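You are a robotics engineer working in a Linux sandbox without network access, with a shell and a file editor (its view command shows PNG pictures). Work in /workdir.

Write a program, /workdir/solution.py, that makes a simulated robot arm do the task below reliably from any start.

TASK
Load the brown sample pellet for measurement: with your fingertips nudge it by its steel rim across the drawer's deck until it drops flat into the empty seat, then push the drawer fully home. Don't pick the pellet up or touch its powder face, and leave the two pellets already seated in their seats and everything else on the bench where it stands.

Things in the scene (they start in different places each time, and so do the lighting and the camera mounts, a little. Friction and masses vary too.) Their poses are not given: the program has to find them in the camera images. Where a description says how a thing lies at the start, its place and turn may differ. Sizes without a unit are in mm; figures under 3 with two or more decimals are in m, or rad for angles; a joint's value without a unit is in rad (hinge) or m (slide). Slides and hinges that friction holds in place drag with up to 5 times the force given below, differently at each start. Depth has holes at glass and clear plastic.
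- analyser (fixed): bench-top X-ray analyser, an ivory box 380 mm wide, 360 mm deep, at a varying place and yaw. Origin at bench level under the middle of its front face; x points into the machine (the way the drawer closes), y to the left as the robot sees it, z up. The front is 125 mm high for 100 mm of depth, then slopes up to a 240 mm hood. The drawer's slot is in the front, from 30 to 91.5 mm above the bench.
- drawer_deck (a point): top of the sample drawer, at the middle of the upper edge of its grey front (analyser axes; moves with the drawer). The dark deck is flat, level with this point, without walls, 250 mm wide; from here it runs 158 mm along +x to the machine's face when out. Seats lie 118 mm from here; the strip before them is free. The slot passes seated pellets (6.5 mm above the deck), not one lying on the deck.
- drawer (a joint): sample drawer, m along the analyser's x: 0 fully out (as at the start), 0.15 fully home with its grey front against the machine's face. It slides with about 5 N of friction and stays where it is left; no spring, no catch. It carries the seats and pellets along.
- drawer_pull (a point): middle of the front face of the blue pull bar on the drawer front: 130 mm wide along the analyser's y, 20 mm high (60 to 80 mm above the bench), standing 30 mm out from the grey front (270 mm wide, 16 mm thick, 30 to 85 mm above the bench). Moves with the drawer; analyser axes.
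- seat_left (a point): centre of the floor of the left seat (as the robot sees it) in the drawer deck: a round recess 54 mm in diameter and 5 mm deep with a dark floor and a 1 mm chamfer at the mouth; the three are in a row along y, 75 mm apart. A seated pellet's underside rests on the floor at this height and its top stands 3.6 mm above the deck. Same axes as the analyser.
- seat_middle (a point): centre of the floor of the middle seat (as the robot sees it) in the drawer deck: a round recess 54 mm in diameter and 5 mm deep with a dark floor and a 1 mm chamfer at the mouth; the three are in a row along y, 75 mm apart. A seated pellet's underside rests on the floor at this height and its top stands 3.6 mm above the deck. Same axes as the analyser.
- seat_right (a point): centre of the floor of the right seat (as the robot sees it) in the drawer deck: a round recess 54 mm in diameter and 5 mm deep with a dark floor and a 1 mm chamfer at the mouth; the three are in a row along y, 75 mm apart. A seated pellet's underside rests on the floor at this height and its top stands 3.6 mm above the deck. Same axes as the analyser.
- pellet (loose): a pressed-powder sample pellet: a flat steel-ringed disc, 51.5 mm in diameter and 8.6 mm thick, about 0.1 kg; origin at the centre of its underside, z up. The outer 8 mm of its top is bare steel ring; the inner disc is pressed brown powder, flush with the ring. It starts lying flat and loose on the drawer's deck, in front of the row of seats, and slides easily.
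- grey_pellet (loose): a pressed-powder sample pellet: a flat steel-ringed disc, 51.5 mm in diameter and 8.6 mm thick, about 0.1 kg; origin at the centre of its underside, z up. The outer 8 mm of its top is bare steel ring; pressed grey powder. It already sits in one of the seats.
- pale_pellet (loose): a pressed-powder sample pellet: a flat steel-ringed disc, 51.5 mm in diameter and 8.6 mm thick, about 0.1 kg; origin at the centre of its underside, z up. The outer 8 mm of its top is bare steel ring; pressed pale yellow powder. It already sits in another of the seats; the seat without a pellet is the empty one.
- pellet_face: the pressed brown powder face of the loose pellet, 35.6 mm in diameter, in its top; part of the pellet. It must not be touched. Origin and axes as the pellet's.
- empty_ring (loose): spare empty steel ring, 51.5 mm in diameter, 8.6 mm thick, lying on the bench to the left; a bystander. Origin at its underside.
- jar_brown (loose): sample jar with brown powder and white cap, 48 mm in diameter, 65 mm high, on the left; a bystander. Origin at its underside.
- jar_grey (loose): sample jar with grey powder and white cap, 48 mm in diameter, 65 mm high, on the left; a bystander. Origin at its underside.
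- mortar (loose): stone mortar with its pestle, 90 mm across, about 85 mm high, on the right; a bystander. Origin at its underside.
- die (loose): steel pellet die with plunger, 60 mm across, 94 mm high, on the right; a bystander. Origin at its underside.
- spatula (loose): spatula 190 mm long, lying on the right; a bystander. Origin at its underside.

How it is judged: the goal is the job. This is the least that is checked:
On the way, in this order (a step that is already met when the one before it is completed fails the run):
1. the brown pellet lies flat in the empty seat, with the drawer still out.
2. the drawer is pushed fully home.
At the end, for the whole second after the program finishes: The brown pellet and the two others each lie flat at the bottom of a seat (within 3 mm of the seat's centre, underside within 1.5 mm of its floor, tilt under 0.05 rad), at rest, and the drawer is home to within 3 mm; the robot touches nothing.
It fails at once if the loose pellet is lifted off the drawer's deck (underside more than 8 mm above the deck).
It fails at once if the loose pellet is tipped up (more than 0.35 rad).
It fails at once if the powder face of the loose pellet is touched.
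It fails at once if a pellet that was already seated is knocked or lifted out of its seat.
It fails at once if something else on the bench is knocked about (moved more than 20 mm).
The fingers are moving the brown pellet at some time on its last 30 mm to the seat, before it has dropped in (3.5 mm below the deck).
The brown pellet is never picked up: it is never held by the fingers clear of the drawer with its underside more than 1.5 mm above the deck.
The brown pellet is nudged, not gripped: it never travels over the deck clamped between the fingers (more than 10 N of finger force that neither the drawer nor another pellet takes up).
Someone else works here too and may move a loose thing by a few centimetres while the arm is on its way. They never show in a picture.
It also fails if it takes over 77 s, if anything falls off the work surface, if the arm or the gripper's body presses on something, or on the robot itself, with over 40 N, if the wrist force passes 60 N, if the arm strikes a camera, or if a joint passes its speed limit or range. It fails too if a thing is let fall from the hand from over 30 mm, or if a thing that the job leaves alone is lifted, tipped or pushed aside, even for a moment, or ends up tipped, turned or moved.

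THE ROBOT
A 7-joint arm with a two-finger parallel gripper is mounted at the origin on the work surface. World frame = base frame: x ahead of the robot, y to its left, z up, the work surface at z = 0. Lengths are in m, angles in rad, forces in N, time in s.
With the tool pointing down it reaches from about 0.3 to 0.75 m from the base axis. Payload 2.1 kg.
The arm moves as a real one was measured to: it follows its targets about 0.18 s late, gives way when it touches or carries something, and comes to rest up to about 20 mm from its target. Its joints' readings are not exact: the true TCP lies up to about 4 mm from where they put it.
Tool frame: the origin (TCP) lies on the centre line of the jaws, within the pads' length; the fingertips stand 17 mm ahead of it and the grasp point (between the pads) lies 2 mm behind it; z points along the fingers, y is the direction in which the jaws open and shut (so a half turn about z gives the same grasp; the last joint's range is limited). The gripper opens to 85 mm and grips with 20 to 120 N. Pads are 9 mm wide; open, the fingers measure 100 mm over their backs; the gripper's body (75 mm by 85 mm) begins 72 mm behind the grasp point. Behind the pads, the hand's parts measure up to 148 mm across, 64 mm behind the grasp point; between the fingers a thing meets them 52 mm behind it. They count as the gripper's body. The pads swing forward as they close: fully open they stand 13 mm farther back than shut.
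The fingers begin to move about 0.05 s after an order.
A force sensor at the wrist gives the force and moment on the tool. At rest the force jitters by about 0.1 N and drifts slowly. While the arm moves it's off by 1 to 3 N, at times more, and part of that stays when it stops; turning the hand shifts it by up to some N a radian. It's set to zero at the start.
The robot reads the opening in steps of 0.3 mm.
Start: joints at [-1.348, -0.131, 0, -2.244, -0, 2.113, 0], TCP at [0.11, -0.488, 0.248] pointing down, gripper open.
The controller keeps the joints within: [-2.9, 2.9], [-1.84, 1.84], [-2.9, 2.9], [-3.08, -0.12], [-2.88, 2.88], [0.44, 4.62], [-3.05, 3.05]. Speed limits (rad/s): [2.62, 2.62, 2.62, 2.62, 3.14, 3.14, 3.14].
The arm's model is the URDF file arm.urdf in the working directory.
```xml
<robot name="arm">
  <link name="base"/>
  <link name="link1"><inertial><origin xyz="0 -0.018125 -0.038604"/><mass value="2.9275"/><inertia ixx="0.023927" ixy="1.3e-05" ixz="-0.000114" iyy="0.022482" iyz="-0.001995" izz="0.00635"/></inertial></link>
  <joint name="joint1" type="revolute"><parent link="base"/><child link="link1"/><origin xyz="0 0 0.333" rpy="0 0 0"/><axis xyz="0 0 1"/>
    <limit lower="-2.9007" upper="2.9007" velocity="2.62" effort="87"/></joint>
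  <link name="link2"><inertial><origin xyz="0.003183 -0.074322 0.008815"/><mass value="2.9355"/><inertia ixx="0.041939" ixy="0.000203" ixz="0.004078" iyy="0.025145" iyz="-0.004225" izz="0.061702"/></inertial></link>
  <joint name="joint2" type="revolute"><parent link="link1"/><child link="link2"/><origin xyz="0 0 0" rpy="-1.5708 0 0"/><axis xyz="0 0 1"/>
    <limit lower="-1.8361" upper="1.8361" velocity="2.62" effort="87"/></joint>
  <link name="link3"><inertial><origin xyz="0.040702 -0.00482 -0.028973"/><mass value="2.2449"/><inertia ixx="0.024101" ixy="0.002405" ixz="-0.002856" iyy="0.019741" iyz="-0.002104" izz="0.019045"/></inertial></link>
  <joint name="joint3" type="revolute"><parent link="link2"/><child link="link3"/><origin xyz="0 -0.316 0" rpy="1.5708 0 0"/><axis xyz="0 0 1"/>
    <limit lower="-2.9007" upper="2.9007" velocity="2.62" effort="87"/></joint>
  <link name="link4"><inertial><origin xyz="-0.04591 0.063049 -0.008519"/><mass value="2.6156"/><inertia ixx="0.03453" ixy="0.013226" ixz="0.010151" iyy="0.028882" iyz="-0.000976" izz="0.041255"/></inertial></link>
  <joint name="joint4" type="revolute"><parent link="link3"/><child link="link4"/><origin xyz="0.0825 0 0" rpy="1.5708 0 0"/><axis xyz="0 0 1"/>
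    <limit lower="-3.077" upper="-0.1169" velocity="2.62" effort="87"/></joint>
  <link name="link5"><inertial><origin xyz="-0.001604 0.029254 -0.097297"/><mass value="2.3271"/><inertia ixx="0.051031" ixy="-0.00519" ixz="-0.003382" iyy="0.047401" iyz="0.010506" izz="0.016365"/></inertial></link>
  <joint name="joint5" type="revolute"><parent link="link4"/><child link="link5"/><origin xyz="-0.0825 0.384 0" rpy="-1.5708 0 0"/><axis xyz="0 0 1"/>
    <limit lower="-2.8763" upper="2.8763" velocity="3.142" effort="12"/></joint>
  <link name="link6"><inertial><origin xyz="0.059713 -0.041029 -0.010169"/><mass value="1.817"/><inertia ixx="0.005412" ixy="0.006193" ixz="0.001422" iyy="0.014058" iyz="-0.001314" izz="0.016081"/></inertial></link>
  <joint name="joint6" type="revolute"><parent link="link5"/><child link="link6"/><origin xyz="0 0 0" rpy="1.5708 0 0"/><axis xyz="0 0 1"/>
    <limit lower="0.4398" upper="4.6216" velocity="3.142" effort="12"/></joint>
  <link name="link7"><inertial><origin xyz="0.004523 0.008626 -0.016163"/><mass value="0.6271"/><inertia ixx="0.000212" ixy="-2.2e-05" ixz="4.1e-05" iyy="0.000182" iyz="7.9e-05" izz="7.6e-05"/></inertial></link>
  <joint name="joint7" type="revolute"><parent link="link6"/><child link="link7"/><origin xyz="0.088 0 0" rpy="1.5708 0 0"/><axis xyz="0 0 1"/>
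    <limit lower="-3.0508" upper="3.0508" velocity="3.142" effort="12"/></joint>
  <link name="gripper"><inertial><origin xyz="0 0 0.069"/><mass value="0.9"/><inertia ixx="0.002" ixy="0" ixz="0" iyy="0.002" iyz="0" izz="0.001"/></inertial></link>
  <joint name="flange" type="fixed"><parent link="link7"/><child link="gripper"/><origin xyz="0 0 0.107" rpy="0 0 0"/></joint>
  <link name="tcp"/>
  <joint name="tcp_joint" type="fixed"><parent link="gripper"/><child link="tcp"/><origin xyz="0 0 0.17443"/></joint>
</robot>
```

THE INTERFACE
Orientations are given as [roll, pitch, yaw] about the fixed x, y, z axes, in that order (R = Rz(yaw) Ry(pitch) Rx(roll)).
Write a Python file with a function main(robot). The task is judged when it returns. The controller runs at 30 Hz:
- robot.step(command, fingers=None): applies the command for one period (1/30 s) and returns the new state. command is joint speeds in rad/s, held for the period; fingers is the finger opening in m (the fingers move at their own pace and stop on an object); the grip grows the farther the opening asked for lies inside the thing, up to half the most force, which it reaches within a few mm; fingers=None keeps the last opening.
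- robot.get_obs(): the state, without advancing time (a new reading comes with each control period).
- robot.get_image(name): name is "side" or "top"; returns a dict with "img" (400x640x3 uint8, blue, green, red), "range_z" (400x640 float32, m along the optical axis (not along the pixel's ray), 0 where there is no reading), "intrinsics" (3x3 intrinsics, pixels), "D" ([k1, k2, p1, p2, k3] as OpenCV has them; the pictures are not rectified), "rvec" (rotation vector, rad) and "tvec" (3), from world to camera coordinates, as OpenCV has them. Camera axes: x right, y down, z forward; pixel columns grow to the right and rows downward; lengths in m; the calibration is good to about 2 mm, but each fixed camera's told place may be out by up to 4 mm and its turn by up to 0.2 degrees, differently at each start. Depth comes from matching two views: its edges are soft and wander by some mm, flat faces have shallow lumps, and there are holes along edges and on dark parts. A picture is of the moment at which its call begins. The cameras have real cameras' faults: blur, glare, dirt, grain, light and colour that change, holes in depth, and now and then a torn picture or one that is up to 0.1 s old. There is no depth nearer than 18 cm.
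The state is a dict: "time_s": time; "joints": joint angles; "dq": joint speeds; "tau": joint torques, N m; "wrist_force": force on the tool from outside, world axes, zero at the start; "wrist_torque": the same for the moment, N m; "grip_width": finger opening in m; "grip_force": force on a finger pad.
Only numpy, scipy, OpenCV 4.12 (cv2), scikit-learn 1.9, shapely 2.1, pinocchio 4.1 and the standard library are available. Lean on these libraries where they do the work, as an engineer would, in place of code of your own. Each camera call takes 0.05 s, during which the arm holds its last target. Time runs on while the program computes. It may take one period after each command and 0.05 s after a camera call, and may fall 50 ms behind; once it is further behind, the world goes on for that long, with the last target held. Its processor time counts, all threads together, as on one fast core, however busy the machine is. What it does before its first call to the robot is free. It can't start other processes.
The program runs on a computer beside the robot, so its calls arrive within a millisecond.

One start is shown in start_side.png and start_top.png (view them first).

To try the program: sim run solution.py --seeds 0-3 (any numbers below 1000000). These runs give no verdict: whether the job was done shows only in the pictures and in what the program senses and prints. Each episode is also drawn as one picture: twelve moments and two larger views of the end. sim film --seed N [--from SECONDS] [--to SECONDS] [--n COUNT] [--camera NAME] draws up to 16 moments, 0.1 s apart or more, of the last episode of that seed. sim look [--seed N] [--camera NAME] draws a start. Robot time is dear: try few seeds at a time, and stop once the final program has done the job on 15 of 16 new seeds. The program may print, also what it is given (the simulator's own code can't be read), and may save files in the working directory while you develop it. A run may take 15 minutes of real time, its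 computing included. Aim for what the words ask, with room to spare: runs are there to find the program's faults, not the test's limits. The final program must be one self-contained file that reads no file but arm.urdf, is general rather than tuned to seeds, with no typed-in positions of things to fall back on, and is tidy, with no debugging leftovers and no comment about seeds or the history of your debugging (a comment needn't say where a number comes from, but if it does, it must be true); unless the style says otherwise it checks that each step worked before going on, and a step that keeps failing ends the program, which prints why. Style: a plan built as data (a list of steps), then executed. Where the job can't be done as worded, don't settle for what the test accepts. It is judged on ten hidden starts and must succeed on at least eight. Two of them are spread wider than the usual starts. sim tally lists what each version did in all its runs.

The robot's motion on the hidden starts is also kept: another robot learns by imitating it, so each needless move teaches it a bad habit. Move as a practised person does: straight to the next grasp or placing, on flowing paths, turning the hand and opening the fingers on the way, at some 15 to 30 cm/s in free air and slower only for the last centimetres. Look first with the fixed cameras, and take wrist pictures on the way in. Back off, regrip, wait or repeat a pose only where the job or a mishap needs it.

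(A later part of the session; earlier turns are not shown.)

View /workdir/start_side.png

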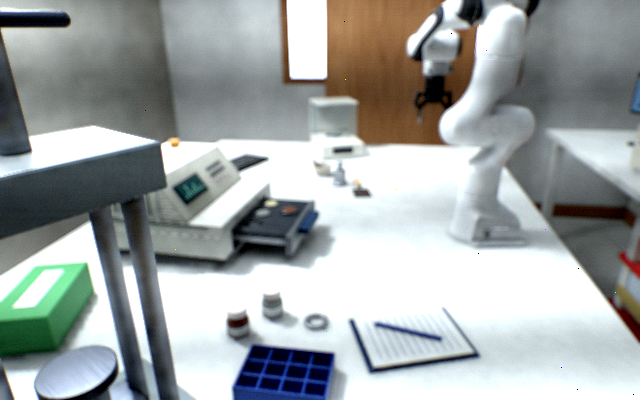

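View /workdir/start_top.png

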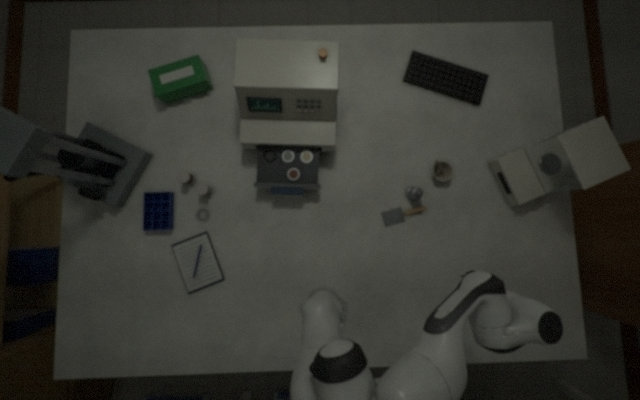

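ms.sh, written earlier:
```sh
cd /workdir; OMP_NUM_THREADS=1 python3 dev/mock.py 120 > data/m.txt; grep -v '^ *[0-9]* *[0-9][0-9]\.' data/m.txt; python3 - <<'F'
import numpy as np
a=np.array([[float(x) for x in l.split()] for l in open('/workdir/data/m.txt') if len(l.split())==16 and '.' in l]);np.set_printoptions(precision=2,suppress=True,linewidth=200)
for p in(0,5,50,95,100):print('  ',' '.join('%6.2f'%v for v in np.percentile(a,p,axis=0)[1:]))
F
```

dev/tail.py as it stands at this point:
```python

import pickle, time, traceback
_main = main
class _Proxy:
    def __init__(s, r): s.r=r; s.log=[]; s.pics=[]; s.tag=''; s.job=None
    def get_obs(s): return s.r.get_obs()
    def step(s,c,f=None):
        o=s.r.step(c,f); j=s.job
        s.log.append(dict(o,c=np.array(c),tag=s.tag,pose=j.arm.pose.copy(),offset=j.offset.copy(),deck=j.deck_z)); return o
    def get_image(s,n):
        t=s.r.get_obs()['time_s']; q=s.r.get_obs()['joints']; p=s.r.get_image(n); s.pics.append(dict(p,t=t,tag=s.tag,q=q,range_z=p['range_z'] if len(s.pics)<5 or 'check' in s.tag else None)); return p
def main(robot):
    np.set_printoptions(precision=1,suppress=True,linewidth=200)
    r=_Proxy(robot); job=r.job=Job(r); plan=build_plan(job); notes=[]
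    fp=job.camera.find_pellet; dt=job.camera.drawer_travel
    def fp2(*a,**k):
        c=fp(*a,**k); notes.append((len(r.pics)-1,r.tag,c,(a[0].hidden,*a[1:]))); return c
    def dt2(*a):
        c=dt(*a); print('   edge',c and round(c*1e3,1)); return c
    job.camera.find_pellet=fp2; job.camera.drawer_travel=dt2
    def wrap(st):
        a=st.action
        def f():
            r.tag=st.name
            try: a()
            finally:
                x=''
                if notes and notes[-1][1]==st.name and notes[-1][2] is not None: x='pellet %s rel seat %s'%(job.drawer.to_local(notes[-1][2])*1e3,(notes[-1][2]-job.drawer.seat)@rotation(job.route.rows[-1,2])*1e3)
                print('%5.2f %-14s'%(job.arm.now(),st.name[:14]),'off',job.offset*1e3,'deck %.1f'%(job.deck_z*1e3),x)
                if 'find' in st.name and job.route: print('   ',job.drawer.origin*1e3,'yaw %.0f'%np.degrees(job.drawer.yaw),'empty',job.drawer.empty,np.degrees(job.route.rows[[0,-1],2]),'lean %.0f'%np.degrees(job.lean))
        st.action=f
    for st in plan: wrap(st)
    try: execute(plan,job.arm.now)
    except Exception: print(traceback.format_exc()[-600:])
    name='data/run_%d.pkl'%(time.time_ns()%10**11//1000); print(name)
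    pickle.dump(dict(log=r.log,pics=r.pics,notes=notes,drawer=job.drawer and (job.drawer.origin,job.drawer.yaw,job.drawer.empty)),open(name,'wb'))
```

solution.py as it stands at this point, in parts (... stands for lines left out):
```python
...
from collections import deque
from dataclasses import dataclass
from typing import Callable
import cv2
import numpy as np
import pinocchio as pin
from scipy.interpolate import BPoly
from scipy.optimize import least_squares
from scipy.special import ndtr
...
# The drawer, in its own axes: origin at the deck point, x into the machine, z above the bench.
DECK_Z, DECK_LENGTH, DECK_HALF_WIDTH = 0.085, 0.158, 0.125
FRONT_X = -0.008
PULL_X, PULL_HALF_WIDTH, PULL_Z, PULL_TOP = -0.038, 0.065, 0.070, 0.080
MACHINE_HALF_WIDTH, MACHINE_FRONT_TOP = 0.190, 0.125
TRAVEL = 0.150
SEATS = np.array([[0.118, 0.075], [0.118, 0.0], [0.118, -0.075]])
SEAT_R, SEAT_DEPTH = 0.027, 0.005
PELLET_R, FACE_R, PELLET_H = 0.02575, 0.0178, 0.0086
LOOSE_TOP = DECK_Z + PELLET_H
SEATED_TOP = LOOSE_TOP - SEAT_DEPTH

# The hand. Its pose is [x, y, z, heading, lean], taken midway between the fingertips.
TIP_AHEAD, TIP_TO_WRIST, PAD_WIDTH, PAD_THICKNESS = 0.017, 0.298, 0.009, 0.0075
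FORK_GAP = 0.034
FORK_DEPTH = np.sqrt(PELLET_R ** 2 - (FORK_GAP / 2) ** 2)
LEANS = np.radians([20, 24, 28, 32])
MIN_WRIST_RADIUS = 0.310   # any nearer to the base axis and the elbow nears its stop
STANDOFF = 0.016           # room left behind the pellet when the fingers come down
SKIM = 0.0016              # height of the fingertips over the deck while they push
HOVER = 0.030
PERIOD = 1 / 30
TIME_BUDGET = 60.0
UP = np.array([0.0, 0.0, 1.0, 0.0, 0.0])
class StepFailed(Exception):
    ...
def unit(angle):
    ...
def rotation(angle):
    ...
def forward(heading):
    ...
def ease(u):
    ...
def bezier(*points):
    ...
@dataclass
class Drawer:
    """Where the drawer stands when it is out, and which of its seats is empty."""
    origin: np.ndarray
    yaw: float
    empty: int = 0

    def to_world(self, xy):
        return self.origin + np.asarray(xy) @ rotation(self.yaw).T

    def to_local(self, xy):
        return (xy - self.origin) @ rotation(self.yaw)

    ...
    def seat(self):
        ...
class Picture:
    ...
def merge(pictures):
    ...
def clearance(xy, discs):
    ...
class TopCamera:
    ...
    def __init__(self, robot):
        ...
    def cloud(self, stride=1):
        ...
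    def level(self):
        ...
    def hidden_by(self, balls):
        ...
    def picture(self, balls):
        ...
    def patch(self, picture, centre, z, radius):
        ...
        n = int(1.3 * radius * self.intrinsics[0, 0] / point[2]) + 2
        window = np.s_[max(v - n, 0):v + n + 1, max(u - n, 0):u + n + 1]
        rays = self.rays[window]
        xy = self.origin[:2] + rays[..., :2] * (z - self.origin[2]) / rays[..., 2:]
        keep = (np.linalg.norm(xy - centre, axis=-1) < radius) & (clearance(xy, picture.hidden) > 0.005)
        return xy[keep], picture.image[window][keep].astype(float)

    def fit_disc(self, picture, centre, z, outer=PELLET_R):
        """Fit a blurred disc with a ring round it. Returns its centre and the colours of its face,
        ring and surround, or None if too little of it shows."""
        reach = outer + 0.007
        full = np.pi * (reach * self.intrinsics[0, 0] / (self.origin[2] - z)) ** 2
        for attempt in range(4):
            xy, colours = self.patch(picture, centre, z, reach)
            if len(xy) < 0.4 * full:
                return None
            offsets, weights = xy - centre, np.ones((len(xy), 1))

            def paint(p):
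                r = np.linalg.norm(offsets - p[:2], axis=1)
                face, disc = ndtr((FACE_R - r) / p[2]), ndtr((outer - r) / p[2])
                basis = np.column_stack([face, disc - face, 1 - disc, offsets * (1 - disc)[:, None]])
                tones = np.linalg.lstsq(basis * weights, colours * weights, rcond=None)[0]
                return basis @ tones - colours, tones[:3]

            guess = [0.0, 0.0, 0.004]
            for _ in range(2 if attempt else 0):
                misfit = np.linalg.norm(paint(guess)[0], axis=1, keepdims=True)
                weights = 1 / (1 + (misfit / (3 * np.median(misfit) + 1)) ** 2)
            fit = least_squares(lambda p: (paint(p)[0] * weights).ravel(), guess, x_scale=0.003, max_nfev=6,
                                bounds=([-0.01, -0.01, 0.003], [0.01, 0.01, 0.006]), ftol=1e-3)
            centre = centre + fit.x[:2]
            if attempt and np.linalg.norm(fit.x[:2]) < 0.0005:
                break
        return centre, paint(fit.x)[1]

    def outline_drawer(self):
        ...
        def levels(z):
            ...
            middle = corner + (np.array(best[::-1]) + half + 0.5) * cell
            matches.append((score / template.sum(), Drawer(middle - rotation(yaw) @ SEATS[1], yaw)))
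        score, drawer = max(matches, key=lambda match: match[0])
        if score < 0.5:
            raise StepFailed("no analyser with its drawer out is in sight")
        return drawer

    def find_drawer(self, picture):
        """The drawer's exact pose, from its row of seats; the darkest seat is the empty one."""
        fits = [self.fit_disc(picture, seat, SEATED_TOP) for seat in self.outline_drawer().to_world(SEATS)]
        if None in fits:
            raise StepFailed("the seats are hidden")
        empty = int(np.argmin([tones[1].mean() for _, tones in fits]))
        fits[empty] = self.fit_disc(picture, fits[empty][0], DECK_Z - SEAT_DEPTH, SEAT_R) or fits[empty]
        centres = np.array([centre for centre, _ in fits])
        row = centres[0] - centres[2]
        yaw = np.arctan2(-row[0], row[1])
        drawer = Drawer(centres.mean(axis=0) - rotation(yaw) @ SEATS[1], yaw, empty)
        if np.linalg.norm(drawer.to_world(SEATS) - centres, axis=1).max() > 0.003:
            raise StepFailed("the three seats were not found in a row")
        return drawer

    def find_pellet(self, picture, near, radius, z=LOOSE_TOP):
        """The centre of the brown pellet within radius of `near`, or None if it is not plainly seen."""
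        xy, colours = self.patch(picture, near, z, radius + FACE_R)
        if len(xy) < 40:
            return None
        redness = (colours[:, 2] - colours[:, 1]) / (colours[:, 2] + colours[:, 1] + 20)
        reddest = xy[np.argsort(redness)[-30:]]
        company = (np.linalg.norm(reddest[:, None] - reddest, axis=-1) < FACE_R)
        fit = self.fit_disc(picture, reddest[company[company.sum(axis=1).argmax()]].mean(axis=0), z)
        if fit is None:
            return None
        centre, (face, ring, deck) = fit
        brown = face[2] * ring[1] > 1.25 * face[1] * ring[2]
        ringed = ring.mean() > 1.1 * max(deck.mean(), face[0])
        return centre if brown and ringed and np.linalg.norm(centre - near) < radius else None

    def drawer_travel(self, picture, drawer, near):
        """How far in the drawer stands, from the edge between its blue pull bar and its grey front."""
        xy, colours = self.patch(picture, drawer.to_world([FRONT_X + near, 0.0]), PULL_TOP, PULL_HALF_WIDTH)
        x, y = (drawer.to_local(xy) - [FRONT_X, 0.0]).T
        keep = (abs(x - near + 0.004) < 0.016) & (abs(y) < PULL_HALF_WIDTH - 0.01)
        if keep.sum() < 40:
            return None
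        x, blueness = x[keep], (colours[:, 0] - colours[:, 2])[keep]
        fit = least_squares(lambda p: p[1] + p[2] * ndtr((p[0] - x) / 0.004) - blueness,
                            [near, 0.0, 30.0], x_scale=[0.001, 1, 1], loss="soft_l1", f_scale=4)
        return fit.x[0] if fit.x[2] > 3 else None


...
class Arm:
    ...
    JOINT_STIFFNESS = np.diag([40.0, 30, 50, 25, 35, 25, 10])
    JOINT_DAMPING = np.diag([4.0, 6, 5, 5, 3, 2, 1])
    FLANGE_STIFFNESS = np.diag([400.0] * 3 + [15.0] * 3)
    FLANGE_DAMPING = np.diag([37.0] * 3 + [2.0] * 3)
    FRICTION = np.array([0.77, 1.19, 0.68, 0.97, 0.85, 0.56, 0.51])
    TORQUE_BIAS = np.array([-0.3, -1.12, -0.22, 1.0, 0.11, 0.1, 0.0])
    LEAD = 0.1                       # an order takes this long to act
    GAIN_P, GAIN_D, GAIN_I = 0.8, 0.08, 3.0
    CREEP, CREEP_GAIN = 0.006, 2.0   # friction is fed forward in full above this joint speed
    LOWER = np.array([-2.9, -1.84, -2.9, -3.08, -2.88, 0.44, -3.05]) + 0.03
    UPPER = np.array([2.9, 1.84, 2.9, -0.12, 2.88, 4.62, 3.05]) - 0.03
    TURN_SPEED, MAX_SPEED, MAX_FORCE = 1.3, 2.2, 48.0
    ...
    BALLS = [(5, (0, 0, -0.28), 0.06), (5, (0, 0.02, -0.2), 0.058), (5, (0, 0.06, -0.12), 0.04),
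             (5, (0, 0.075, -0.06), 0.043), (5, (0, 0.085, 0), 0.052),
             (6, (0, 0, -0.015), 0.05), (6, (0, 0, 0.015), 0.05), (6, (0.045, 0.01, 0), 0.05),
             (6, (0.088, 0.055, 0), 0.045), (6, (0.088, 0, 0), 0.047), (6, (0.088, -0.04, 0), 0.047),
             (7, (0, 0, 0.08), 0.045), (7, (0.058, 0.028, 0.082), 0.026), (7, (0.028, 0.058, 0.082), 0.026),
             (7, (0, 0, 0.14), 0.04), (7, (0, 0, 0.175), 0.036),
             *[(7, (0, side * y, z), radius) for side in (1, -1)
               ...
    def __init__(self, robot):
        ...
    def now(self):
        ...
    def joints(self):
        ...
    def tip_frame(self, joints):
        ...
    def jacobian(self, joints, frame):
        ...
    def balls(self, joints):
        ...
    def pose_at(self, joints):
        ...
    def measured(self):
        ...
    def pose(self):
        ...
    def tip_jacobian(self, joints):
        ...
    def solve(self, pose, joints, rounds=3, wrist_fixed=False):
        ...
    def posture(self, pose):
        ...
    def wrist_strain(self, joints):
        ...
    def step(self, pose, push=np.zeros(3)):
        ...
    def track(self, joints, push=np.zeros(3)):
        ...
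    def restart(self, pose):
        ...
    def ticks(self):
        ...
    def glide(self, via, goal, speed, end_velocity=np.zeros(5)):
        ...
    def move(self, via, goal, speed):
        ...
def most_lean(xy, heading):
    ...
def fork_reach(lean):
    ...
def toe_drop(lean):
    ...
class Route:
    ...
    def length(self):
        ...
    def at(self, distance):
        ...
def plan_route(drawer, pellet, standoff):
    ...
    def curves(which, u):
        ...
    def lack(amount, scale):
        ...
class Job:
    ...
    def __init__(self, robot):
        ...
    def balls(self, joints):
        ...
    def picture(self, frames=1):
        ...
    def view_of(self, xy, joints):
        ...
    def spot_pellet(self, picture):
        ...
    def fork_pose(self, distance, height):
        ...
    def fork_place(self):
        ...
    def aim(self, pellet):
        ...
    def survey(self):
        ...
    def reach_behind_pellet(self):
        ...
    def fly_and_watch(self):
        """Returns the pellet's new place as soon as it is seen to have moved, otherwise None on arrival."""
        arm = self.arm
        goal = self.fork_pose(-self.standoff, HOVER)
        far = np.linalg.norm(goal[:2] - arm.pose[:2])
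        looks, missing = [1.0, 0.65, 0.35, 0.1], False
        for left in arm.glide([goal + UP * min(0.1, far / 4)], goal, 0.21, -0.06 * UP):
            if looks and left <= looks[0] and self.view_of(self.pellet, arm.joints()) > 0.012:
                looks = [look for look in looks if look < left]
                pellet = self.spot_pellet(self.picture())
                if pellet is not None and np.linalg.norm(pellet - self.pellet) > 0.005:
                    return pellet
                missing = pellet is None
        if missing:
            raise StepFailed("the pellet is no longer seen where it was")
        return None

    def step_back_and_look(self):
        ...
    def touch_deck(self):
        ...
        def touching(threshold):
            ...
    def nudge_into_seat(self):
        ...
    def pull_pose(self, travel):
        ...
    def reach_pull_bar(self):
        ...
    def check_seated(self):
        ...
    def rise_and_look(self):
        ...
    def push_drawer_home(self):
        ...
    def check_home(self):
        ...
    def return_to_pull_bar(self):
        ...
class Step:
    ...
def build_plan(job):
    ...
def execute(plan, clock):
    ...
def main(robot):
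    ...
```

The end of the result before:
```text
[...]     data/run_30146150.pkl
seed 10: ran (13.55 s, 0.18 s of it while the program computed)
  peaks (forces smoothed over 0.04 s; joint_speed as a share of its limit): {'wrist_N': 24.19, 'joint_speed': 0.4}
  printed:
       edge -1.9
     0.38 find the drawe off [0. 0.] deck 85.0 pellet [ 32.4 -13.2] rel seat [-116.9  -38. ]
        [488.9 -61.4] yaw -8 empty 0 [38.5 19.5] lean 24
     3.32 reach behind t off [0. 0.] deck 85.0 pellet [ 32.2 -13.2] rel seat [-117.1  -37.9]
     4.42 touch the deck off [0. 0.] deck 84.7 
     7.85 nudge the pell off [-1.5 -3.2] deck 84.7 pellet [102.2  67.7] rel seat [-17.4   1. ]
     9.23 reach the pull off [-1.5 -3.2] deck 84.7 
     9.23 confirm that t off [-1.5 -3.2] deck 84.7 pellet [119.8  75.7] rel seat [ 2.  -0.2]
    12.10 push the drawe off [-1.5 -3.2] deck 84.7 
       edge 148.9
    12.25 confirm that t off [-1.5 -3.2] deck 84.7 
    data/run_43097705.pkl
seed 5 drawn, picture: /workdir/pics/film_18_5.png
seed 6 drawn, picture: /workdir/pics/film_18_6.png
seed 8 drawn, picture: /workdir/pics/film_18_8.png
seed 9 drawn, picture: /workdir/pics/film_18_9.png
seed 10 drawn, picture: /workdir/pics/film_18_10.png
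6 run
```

```bash
cd /workdir; wc -l solution.py; cat > dev/t3.py <<'E'
import sys;sys.path.insert(0,'.')
import solution as S,pickle,glob,time,numpy as np,cv2
np.set_printoptions(precision=1,suppress=True,linewidth=220)
class R:
    def __init__(s,p):s.p=p;s.i=0
    def get_image(s,n):s.i+=1;return s.p[s.i-1]
    def get_obs(s):return dict(joints=s.p[s.i]['q'],time_s=0)
ims=[]
for f in sorted(glob.glob('data/run_*.pkl')):
    d=pickle.load(open(f,'rb'));r=R(d['pics']+d['pics'][-1:]);j=S.Job(r);p=j.picture(3);c=j.camera;o=c.outline_drawer()
    fits=[c.fit_disc(p,s,S.SEATED_TOP) for s in o.to_world(S.SEATS)]
    print(f,'coarse',*[o.to_local(x[0])*1e3 for x in fits],[round(x[1][1].mean()) for x in fits])
    try: dr=c.find_drawer(p)
    except S.StepFailed as e:
        print(e,o);cv2.imwrite('pics/v.png',np.hstack([cv2.resize(p.image,None,fx=1.5,fy=1.5),cv2.resize(p.image[90:210,240:390],None,fx=5,fy=5)]));continue
    fits=[c.fit_disc(p,s,*((S.DECK_Z-.005,S.SEAT_R) if i==dr.empty else (S.SEATED_TOP,))) for i,s in enumerate(dr.to_world(S.SEATS))]
    print('     start',dr.empty,*[dr.to_local(x[0])*1e3 for x in fits])
    k=[i for i,x in enumerate(d['pics']) if x['tag']=='reach the pull bar']
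    if k:
        r.i=k[0];p=j.picture(3);print('     later  ',*[dr.to_local(c.fit_disc(p,s,S.SEATED_TOP)[0])*1e3 for s in dr.to_world(S.SEATS)])
E
OMP_NUM_THREADS=1 python3 dev/t3.py
```

View /workdir/pics/v.png

```text
836 solution.py
data/run_10042117.pkl coarse [112.2  71.1] [110.3  -4.5] [117.8 -79.9] [142, 40, 150]
the three seats were not found in a row Drawer(origin=array([0.5, 0.2]), yaw=np.float64(-0.13962634015954636), empty=0)
data/run_23088019.pkl coarse [114.6  74.2] [112.8  -0.8] [108.4 -76.1] [47, 48, 11]
     start 2 [117.8  75.5] [118.2   0.4] [117.9 -75.7]
     later   [118.8  74.6] [118.7   0. ] [119.  -74.4]
data/run_24018734.pkl coarse [110.6  74.4] [114.7  -0.4] [116. -75.] [17, 69, 62]
     start 0 [117.8  75.1] [118.2  -0.2] [117.9 -74.9]
     later   [119.3  75.8] [118.8  -0.1] [117.9 -75.2]
data/run_25182510.pkl coarse [112.5  72.9] [113.3  -1.1] [112.  -76.3] [40, 89, 87]
     start 0 [117.9  75. ] [117.9   0.1] [118.  -75.1]
     later   [119.9  74.6] [117.9   0.1] [118.  -75.1]
data/run_30146150.pkl coarse [113.2  77.4] [113.8   2.5] [111.6 -72.2] [50, 138, 137]
     start 0 [117.7  75. ] [117.9  -0.1] [118.  -74.8]
     later   [119.4  75.4] [117.9  -0.1] [118.1 -74.9]
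data/run_37948990.pkl coarse [118.3  77. ] [115.3   3.3] [110.9 -72. ] [117, 104, 38]
     start 2 [118.1  74.4] [117.6   0.4] [118.  -75.4]
     later   [118.2  74.3] [117.5   0.6] [118.5 -76.3]
data/run_38835536.pkl coarse [115.1  74.7] [110.7  -1.6] [110.9 -75.2] [71, 18, 61]
     start 1 [117.9  75.1] [118.1  -0.1] [117.9 -75. ]
     later   [118.   74.4] [119.    0.2] [117.4 -75.9]
data/run_39585990.pkl coarse [111.2  73.8] [112.8  -1.2] [110.5 -76.5] [17, 58, 56]
     start 0 [117.7  75.3] [118.5  -0. ] [117.6 -75.3]
     later   [119.5  74.8] [118.5   0.1] [117.7 -75.2]
data/run_41094809.pkl coarse [110.3  75.4] [111.5   0.6] [110.8 -73. ] [99, 103, 34]
     start 2 [118.1  74.8] [117.9   0.1] [117.9 -74.8]
     later   [118.2  74.9] [117.9   0.1] [117.6 -75.1]
data/run_43097705.pkl coarse [109.9  73.2] [111.4  -2.1] [110.9 -77.3] [35, 103, 103]
     start 0 [117.9  75.4] [118.1  -0. ] [118.  -75.3]
     later   [120.   75.7] [118.1   0. ] [118.2 -75. ]
data/run_5903394.pkl coarse [110.3  75.4] [111.5   0.6] [110.8 -73. ] [99, 103, 34]
     start 2 [118.1  74.8] [117.9   0.1] [117.9 -74.8]
data/run_90708126.pkl coarse [111.2  73.8] [112.8  -1.2] [110.5 -76.5] [17, 58, 56]
     start 0 [117.7  75.3] [118.5  -0. ] [117.6 -75.3]
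data/run_96391489.pkl coarse [117.5  73.3] [113.3  -1. ] [113.1 -76.7] [69, 25, 71]
     start 1 [118.   75.1] [117.9   0. ] [118. -75.]
```

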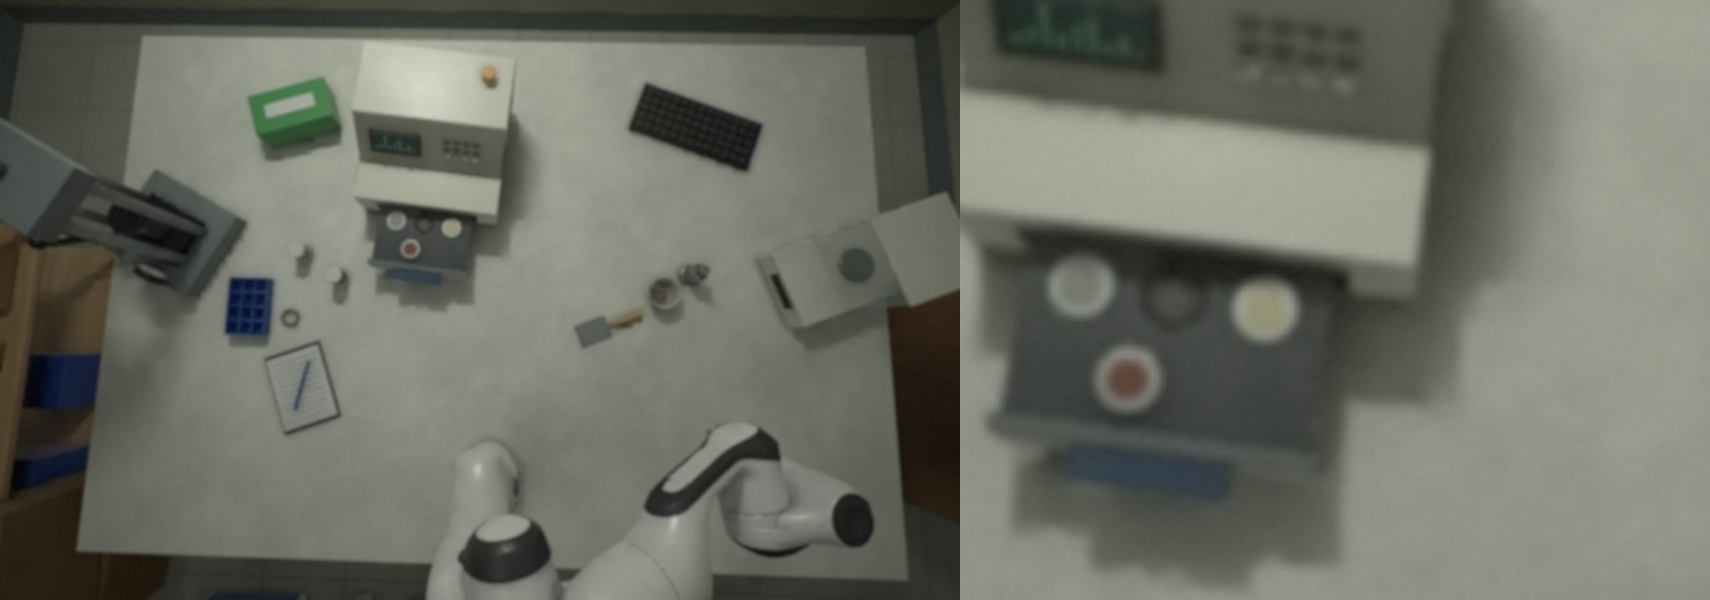

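```bash
cd /workdir; python3 - <<'E'
s=open('solution.py').read()
def rep(a,b,n=1):
    global s
    assert s.count(a)>=1,a
    s=s.replace(a,b)
def between(a,b,new):
    global s
    i=s.index(a);j=s.index(b,i);s=s[:i]+new+s[j:]
between("    def find_drawer(","    def find_pellet(",'''    def find_drawer(self, picture):
        """The drawer's exact pose, from the two seated pellets and the dark ring of the empty seat."""
        patches = [self.patch(picture, seat, SEATED_TOP, PELLET_R) for seat in self.outline_drawer().to_world(SEATS)]
        if min(len(xy) for xy, _ in patches) < 40:
            raise StepFailed("the seats are hidden")
        empty = int(np.argmin([np.median(colours) for _, colours in patches]))
        taken = [index for index in range(len(SEATS)) if index != empty]
        centres = np.zeros_like(SEATS)
        for index in taken:
            xy, colours = patches[index]
            brightness = colours.sum(axis=1)
            guess = xy[brightness >= np.median(brightness)].mean(axis=0)
            fit = self.fit_disc(picture, guess, SEATED_TOP)
            centres[index] = fit[0] if fit else guess
        drawer = Drawer.through(centres, taken, empty)
        if np.linalg.norm(drawer.to_world(SEATS) - centres, axis=1)[taken].max() > 0.002:
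            raise StepFailed("the seated pellets were not found in the row of seats")
        ring = self.fit_disc(picture, drawer.seat, DECK_Z - SEAT_DEPTH / 2, SEAT_R)
        if ring is None or np.linalg.norm(ring[0] - drawer.seat) > 0.003:
            return drawer
        centres[empty] = ring[0]
        return Drawer.through(centres, [0, 1, 2], empty)

''')
rep('''    def to_world(self, xy):''','''    @classmethod
    def through(cls, centres, which, empty):
        """The drawer whose seats `which` lie at these rows of `centres`."""
        row = centres[which[0]] - centres[which[-1]]
        yaw = np.arctan2(-row[0], row[1])
        return cls((centres - SEATS @ rotation(yaw).T)[which].mean(axis=0), yaw, empty)

    def to_world(self, xy):''')
rep("        looks, missing = [1.0","""        midway = (goal + arm.pose) / 2
        midway[:2] *= np.linalg.norm([goal[:2], arm.pose[:2]], axis=1).mean() / np.linalg.norm(midway[:2])
        looks, missing = [1.0""")
rep("arm.glide([goal + UP * min(0.1, far / 4)], goal, 0.21,","arm.glide([midway + rise / 2, goal + rise], goal, 0.21,")
rep("        far = np.linalg.norm(goal[:2] - arm.pose[:2])\n","        rise = UP * min(0.08, np.linalg.norm(goal[:2] - arm.pose[:2]) / 4)\n")
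open('solution.py','w').write(s)
E
cat > dev/t3.py <<'E'
import sys;sys.path.insert(0,'.')
import solution as S,pickle,glob,time,numpy as np,cv2
np.set_printoptions(precision=1,suppress=True,linewidth=220)
class R:
    def __init__(s,p):s.p=p;s.i=0
    def get_image(s,n):s.i+=1;return s.p[s.i-1]
    def get_obs(s):return dict(joints=s.p[s.i]['q'],time_s=0)
rng=np.random.default_rng(0)
for f in sorted(glob.glob('data/run_*.pkl')):
    d=pickle.load(open(f,'rb'));r=R(d['pics']+d['pics'][-1:]);j=S.Job(r);p=j.picture(3);c=j.camera;o=c.outline_drawer();dr=c.find_drawer(p)
    cs=np.array([c.fit_disc(p,s,S.SEATED_TOP)[0] for s in dr.to_world(S.SEATS)]);two=S.Drawer.through(cs,[i for i in range(3) if i!=dr.empty],dr.empty)
    ring=c.fit_disc(p,two.seat,S.DECK_Z-.0025,S.SEAT_R)[0];errs=[];pe=[];b=j.__setattr__('drawer',dr) or j.spot_pellet(p)
    for k in range(20):
        c.outline_drawer=lambda:S.Drawer(o.origin+rng.uniform(-.006,.006,2),o.yaw+rng.uniform(-.02,.02))
        q=S.Picture(np.clip(p.image*.5+rng.normal(0,2,p.image.shape),0,255).astype('u1'),p.hidden)
        try: errs.append(np.linalg.norm(c.find_drawer(q).seat-dr.seat)*1e3)
        except S.StepFailed: errs.append(99)
        x=j.spot_pellet(q);pe.append(99 if x is None else np.linalg.norm(x-b)*1e3)
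    k=[i for i,x in enumerate(d['pics']) if x['tag']=='reach the pull bar'];x=None
    if k: r.i=k[0];x=(c.find_pellet(j.picture(3),dr.seat,.03,S.SEATED_TOP)-dr.seat)@S.rotation(dr.yaw)*1e3
    print(f,dr.empty,'ring-two',(ring-two.seat)@S.rotation(dr.yaw)*1e3,'stress',np.sort(errs)[-3:],np.sort(pe)[-2:],'final',x)
E
OMP_NUM_THREADS=1 python3 dev/t3.py; bash dev/ms.sh
```

```text
data/run_10042117.pkl 1 ring-two [-4.4  0.5] stress [0.3 0.4 0.4] [0.2 0.2] final None
data/run_23088019.pkl 2 ring-two [-1.2 -1. ] stress [1.1 1.4 1.8] [ 0.7 99. ] final [1.4 0.5]
data/run_24018734.pkl 0 ring-two [-1.4 -0.1] stress [0.3 0.3 0.4] [0.3 0.3] final [1.9 0.8]
data/run_25182510.pkl 0 ring-two [-0.5 -0.3] stress [0.5 0.5 0.5] [0.3 0.4] final [ 2.3 -0.2]
data/run_30146150.pkl 0 ring-two [-0.8 -0. ] stress [0.3 0.3 0.4] [0.1 0.2] final [2.2 0.4]
data/run_37948990.pkl 2 ring-two [0.6 0.1] stress [0.7 0.8 0.8] [0.4 0.5] final [ 1.  -0.8]
data/run_38835536.pkl 1 ring-two [-0.6 -0.5] stress [0.3 0.4 0.4] [0.3 0.3] final [1.3 0.3]
data/run_39585990.pkl 0 ring-two [-2.2  0.5] stress [2.1 2.3 2.3] [0.6 0.6] final [ 2.  -0.2]
data/run_41094809.pkl 2 ring-two [-0.4  0.6] stress [0.2 0.4 0.4] [0.2 0.2] final [ 0.3 -0.3]
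data/run_43097705.pkl 0 ring-two [-0.9  0.5] stress [0.3 0.3 0.4] [0.4 0.4] final [2.5 0.7]
data/run_5903394.pkl 2 ring-two [-0.4  0.6] stress [0.3 0.3 0.3] [0.2 0.2] final None
data/run_90708126.pkl 0 ring-two [-2.2  0.5] stress [0.5 0.7 2.4] [0.5 0.6] final None
data/run_96391489.pkl 1 ring-two [-0.6  0.2] stress [0.3 0.3 0.4] [0.3 0.4] final None
     lean   zmin   zmax    lat   over    bar     Fz   vfly  vpush  vback     t0     t2     t3     q4     q7
27 the arm hides the pellet from the camera
    20.00   0.13   1.61  -0.74   0.00  21.12   2.29   0.61   0.13   0.58   2.43   6.03   7.32  -3.03   0.59
    20.00   0.42   1.79  -0.56   0.11  21.76   2.59   0.65   0.17   0.64   2.70   6.34   7.69  -3.00   1.38
    32.00   1.05   2.14  -0.04   0.27  23.17   3.58   0.82   0.37   1.45   3.30   7.35   8.93  -2.92   1.93
    32.00   1.26   2.51   0.36   0.49  24.57   4.72   1.44   0.92   1.68   4.07   9.03  10.63  -2.71   2.28
    32.00   1.37   2.75   0.90   0.89  25.60   5.03   1.69   1.36   1.73   4.37   9.33  11.25  -2.62   2.41
```

```bash
cd /workdir; python3 - <<'E'
s=open('solution.py').read()
def rep(a,b,n=1):
    global s
    assert s.count(a)>=1,a
    s=s.replace(a,b)
def between(a,b,new):
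    global s
    i=s.index(a);j=s.index(b,i);s=s[:i]+new+s[j:]
between("    @classmethod\n    def through","    def to_world","")
between("    def find_drawer(","    def find_pellet(",'''    def find_drawer(self, picture):
        """The drawer's exact pose, from the two seated pellets; the darkest seat is the empty one."""
        patches = [self.patch(picture, seat, SEATED_TOP, PELLET_R) for seat in self.outline_drawer().to_world(SEATS)]
        if min(len(xy) for xy, _ in patches) < 40:
            raise StepFailed("the seats are hidden")
        empty = int(np.argmin([np.median(colours) for _, colours in patches]))
        patches.pop(empty)
        centres = []
        for xy, colours in patches:
            brightness = colours.sum(axis=1)
            fit = self.fit_disc(picture, xy[brightness >= np.median(brightness)].mean(axis=0), SEATED_TOP)
            if fit is None:
                raise StepFailed("a seated pellet is hidden")
            centres.append(fit[0])
        taken, row = np.delete(SEATS, empty, axis=0), centres[0] - centres[1]
        if abs(np.linalg.norm(row) - np.linalg.norm(taken[0] - taken[1])) > 0.004:
            raise StepFailed("the seated pellets are not spaced like the seats")
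        yaw = np.arctan2(-row[0], row[1])
        return Drawer((centres - taken @ rotation(yaw).T).mean(axis=0), yaw, empty)

''')
rep("def fit_disc(self, picture, centre, z, outer=PELLET_R):","def fit_disc(self, picture, centre, z):")
rep("Fit a blurred disc with a ring round it.","Fit a blurred pellet near `centre`.")
rep("reach = outer + 0.007","reach = PELLET_R + 0.007")
rep("ndtr((outer - r)","ndtr((PELLET_R - r)")
rep("SEAT_R, SEAT_DEPTH = 0.027, 0.005\nPELLET_R, FACE_R, PELLET_H = 0.02575, 0.0178, 0.0086","SEAT_DEPTH = 0.005\nPELLET_R, FACE_R, PELLET_H = 0.02575, 0.0178, 0.0086")
between("        brown = face[2] * ring","    def drawer_travel",'''        neutral = ring + deck
        brown = face[2] * neutral[1] > 1.25 * face[1] * neutral[2]
        return centre if brown and np.linalg.norm(centre - near) < radius else None

''')
open('solution.py','w').write(s)
t=open('dev/tail.py').read()
t=t.replace("or 'check' in s.tag","or 'pull' in s.tag").replace("    for st in plan: wrap(st)\n","    inject(job,plan,r)\n    for st in plan: wrap(st)\n").replace("print(traceback.format_exc()[-600:])","print(traceback.format_exc()[-300:])")
t+="def inject(job,plan,r): pass\n"
open('dev/tail.py','w').write(t)
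E
cat > dev/inj.py <<'E'
def inject(job,plan,r):
    ALONG,LAT,MOVE=FAULT
    fp=job.camera.find_pellet;st={'on':True}
    def f(p,near,rad,*a):
        c=fp(p,near,rad,*a)
        if c is not None and 'nudge' in r.tag and st['on']: c=c+rotation(job.route.rows[-1,2])@[ALONG,LAT]
        if c is not None and 'find' in r.tag: c=c+rotation(job.drawer.yaw)@MOVE
        return c
    job.camera.find_pellet=f
    a=plan[5].action
    def g():
        if st['on']: job.sightings.clear()
        st['on']=False;a()
    plan[5].action=g
E
cat > dev/inj.sh <<'E'
cd /workdir; (cat solution.py dev/tail.py dev/inj.py; echo "FAULT=$2") > dev/dbg.py; sim run dev/dbg.py --seeds $1
E
bash dev/inj.sh 7 "(0.005,0,[0.0,-0.03])"; bash dev/inj.sh 6 "(0,0.003,[-0.015,0.025])";bash dev/inj.sh 9 "(0,-0.005,[0,0])"
```

```text
seed 7: ran (13.78 s, 0.15 s of it while the program computed)
  peaks (forces smoothed over 0.04 s; joint_speed as a share of its limit): {'wrist_N': 21.01, 'joint_speed': 0.29}
  printed:
       edge -1.5
     0.35 find the drawe off [0. 0.] deck 85.0 pellet [46.8 25.7] rel seat [-69.5  29.9]
        [526.4 201. ] yaw -6 empty 1 [-2.5 -2.5] lean 32
     4.63 reach behind t off [0. 0.] deck 85.0 pellet [46.8 25.6] rel seat [-75.7   0. ]
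     5.67 touch the deck off [0. 0.] deck 85.4 
     8.02 nudge the pell off [-0.9 -2.3] deck 85.4 pellet [98.9  7.1] rel seat [-20.4   0.3]
     9.33 reach the pull off [-0.9 -2.3] deck 85.4 
     9.33 confirm that t off [-0.9 -2.3] deck 85.4 pellet [118.2   0.6] rel seat [0.  0.6]
    12.33 push the drawe off [-0.9 -2.3] deck 85.4 
       edge 146.2
    12.48 confirm that t off [-0.9 -2.3] deck 85.4 
    data/run_84962401.pkl
seed 7 drawn, picture: /workdir/pics/film_19_7.png
1 run
seed 6: ran (12.9 s, 0.18 s of it while the program computed)
  peaks (forces smoothed over 0.04 s; joint_speed as a share of its limit): {'wrist_N': 21.3, 'joint_speed': 0.44}
  printed:
       edge -1.5
     0.38 find the drawe off [0. 0.] deck 85.0 pellet [50.3 27.8] rel seat [-77.6 -28. ]
        [501.2 -16.4] yaw -3 empty 0 [22.1 12.1] lean 32
     3.67 reach behind t off [0. 0.] deck 85.0 pellet [50.3 27.7] rel seat [-81.3 -14.6]
     4.73 touch the deck off [0. 0.] deck 84.9 
     7.30 nudge the pell off [-6.5  6.8] deck 84.9 pellet [104.5  64.5] rel seat [-16.7  -3.9]
     8.68 reach the pull off [-6.5  6.8] deck 84.9 
     8.68 confirm that t off [-6.5  6.8] deck 84.9 pellet [119.3  73.6] rel seat [ 0.6 -1.8]
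    11.45 push the drawe off [-6.5  6.8] deck 84.9 
       edge 148.2
    11.60 confirm that t off [-6.5  6.8] deck 84.9 
    data/run_4814182.pkl
seed 6 drawn, picture: /workdir/pics/film_20_6.png
1 run
seed 9: ran (26.85 s, 0.18 s of it while the program computed)
  peaks (forces smoothed over 0.04 s; joint_speed as a share of its limit): {'wrist_N': 4.64, 'joint_speed': 0.69}
  printed:
       edge -1.4
     0.38 find the drawe off [0. 0.] deck 85.0 pellet [47.6 23.9] rel seat [-85.6 -15.1]
        [550.7 -38.6] yaw 6 empty 0 [42.3 32.3] lean 24
     3.83 reach behind t off [0. 0.] deck 85.0 pellet [47. 24.] rel seat [-86.2 -14.8]
     4.90 touch the deck off [0. 0.] deck 85.1 
     7.48 nudge the pell off [ 4.4 -1.3] deck 85.1 pellet [98.4 69.2] rel seat [-20.1   3.3]
     8.87 reach the pull off [ 4.4 -1.3] deck 85.1 
     8.87 confirm that t off [ 4.4 -1.3] deck 85.1 pellet [115.6  78.3] rel seat [-0.8  4. ]
    Did not confirm that the pellet is seated: the pellet lies 4.2 mm off its place. Trying again.
    11.15 reach behind t off [ 4.4 -1.3] deck 85.1 pellet [113.7  78. ] rel seat [-5.1  1.4]
    12.22 touch the deck off [ 4.4 -1.3] deck 85.2 
    13.05 nudge the pell off [ 4.4 -1.3] deck 85.2 
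    Did not nudge the pellet into the seat: the arm hides the pellet from the camera. Trying again.
    14.97 reach behind t off [ 9.5 -0.9] deck 85.2 pellet [113.7  78.1] rel seat [-5.1  1.5]
    16.03 touch the deck off [ 9.5 -0.9] deck 85.1 
    17.20 nudge the pell off [ 9.5 -0.9] deck 85.1 
    19.22 reach the pull off [ 9.5 -0.9] deck 85.1 
    19.22 confirm that t off [ 9.5 -0.9] deck 85.1 pellet [117.4  76.8] rel seat [-1.2  1.4]
    Did not confirm that the pellet is seated: the pellet lies 2.2 mm off its place. Trying again.
    21.43 reach behind t off [ 9.5 -0.9] deck 85.1 pellet [115.5  76.7] rel seat [-2.8  1.1]
    22.53 touch the deck off [ 9.5 -0.9] deck 85.1 
    23.63 nudge the pell off [ 9.5 -0.9] deck 85.1 
    25.55 reach the pull off [ 9.5 -0.9] deck 85.1 
    25.55 confirm that t off [ 9.5 -0.9] deck 85.1 pellet [117.3  76.8] rel seat [-1.1  1.6]
    in main
        try: execute(plan,job.arm.now)
             ~~~~~~~^^^^^^^^^^^^^^^^^^
      File "/workdir/dev/dbg.py", line 830, in execute
        raise StepFailed(f"could not {step.name}: {reason}") from reason
    program.StepFailed: could not confirm that the pellet is seated: the pellet lies 2.2 mm off its place
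    
    data/run_42160557.pkl
seed 9 drawn, picture: /workdir/pics/film_21_9.png
1 run
```

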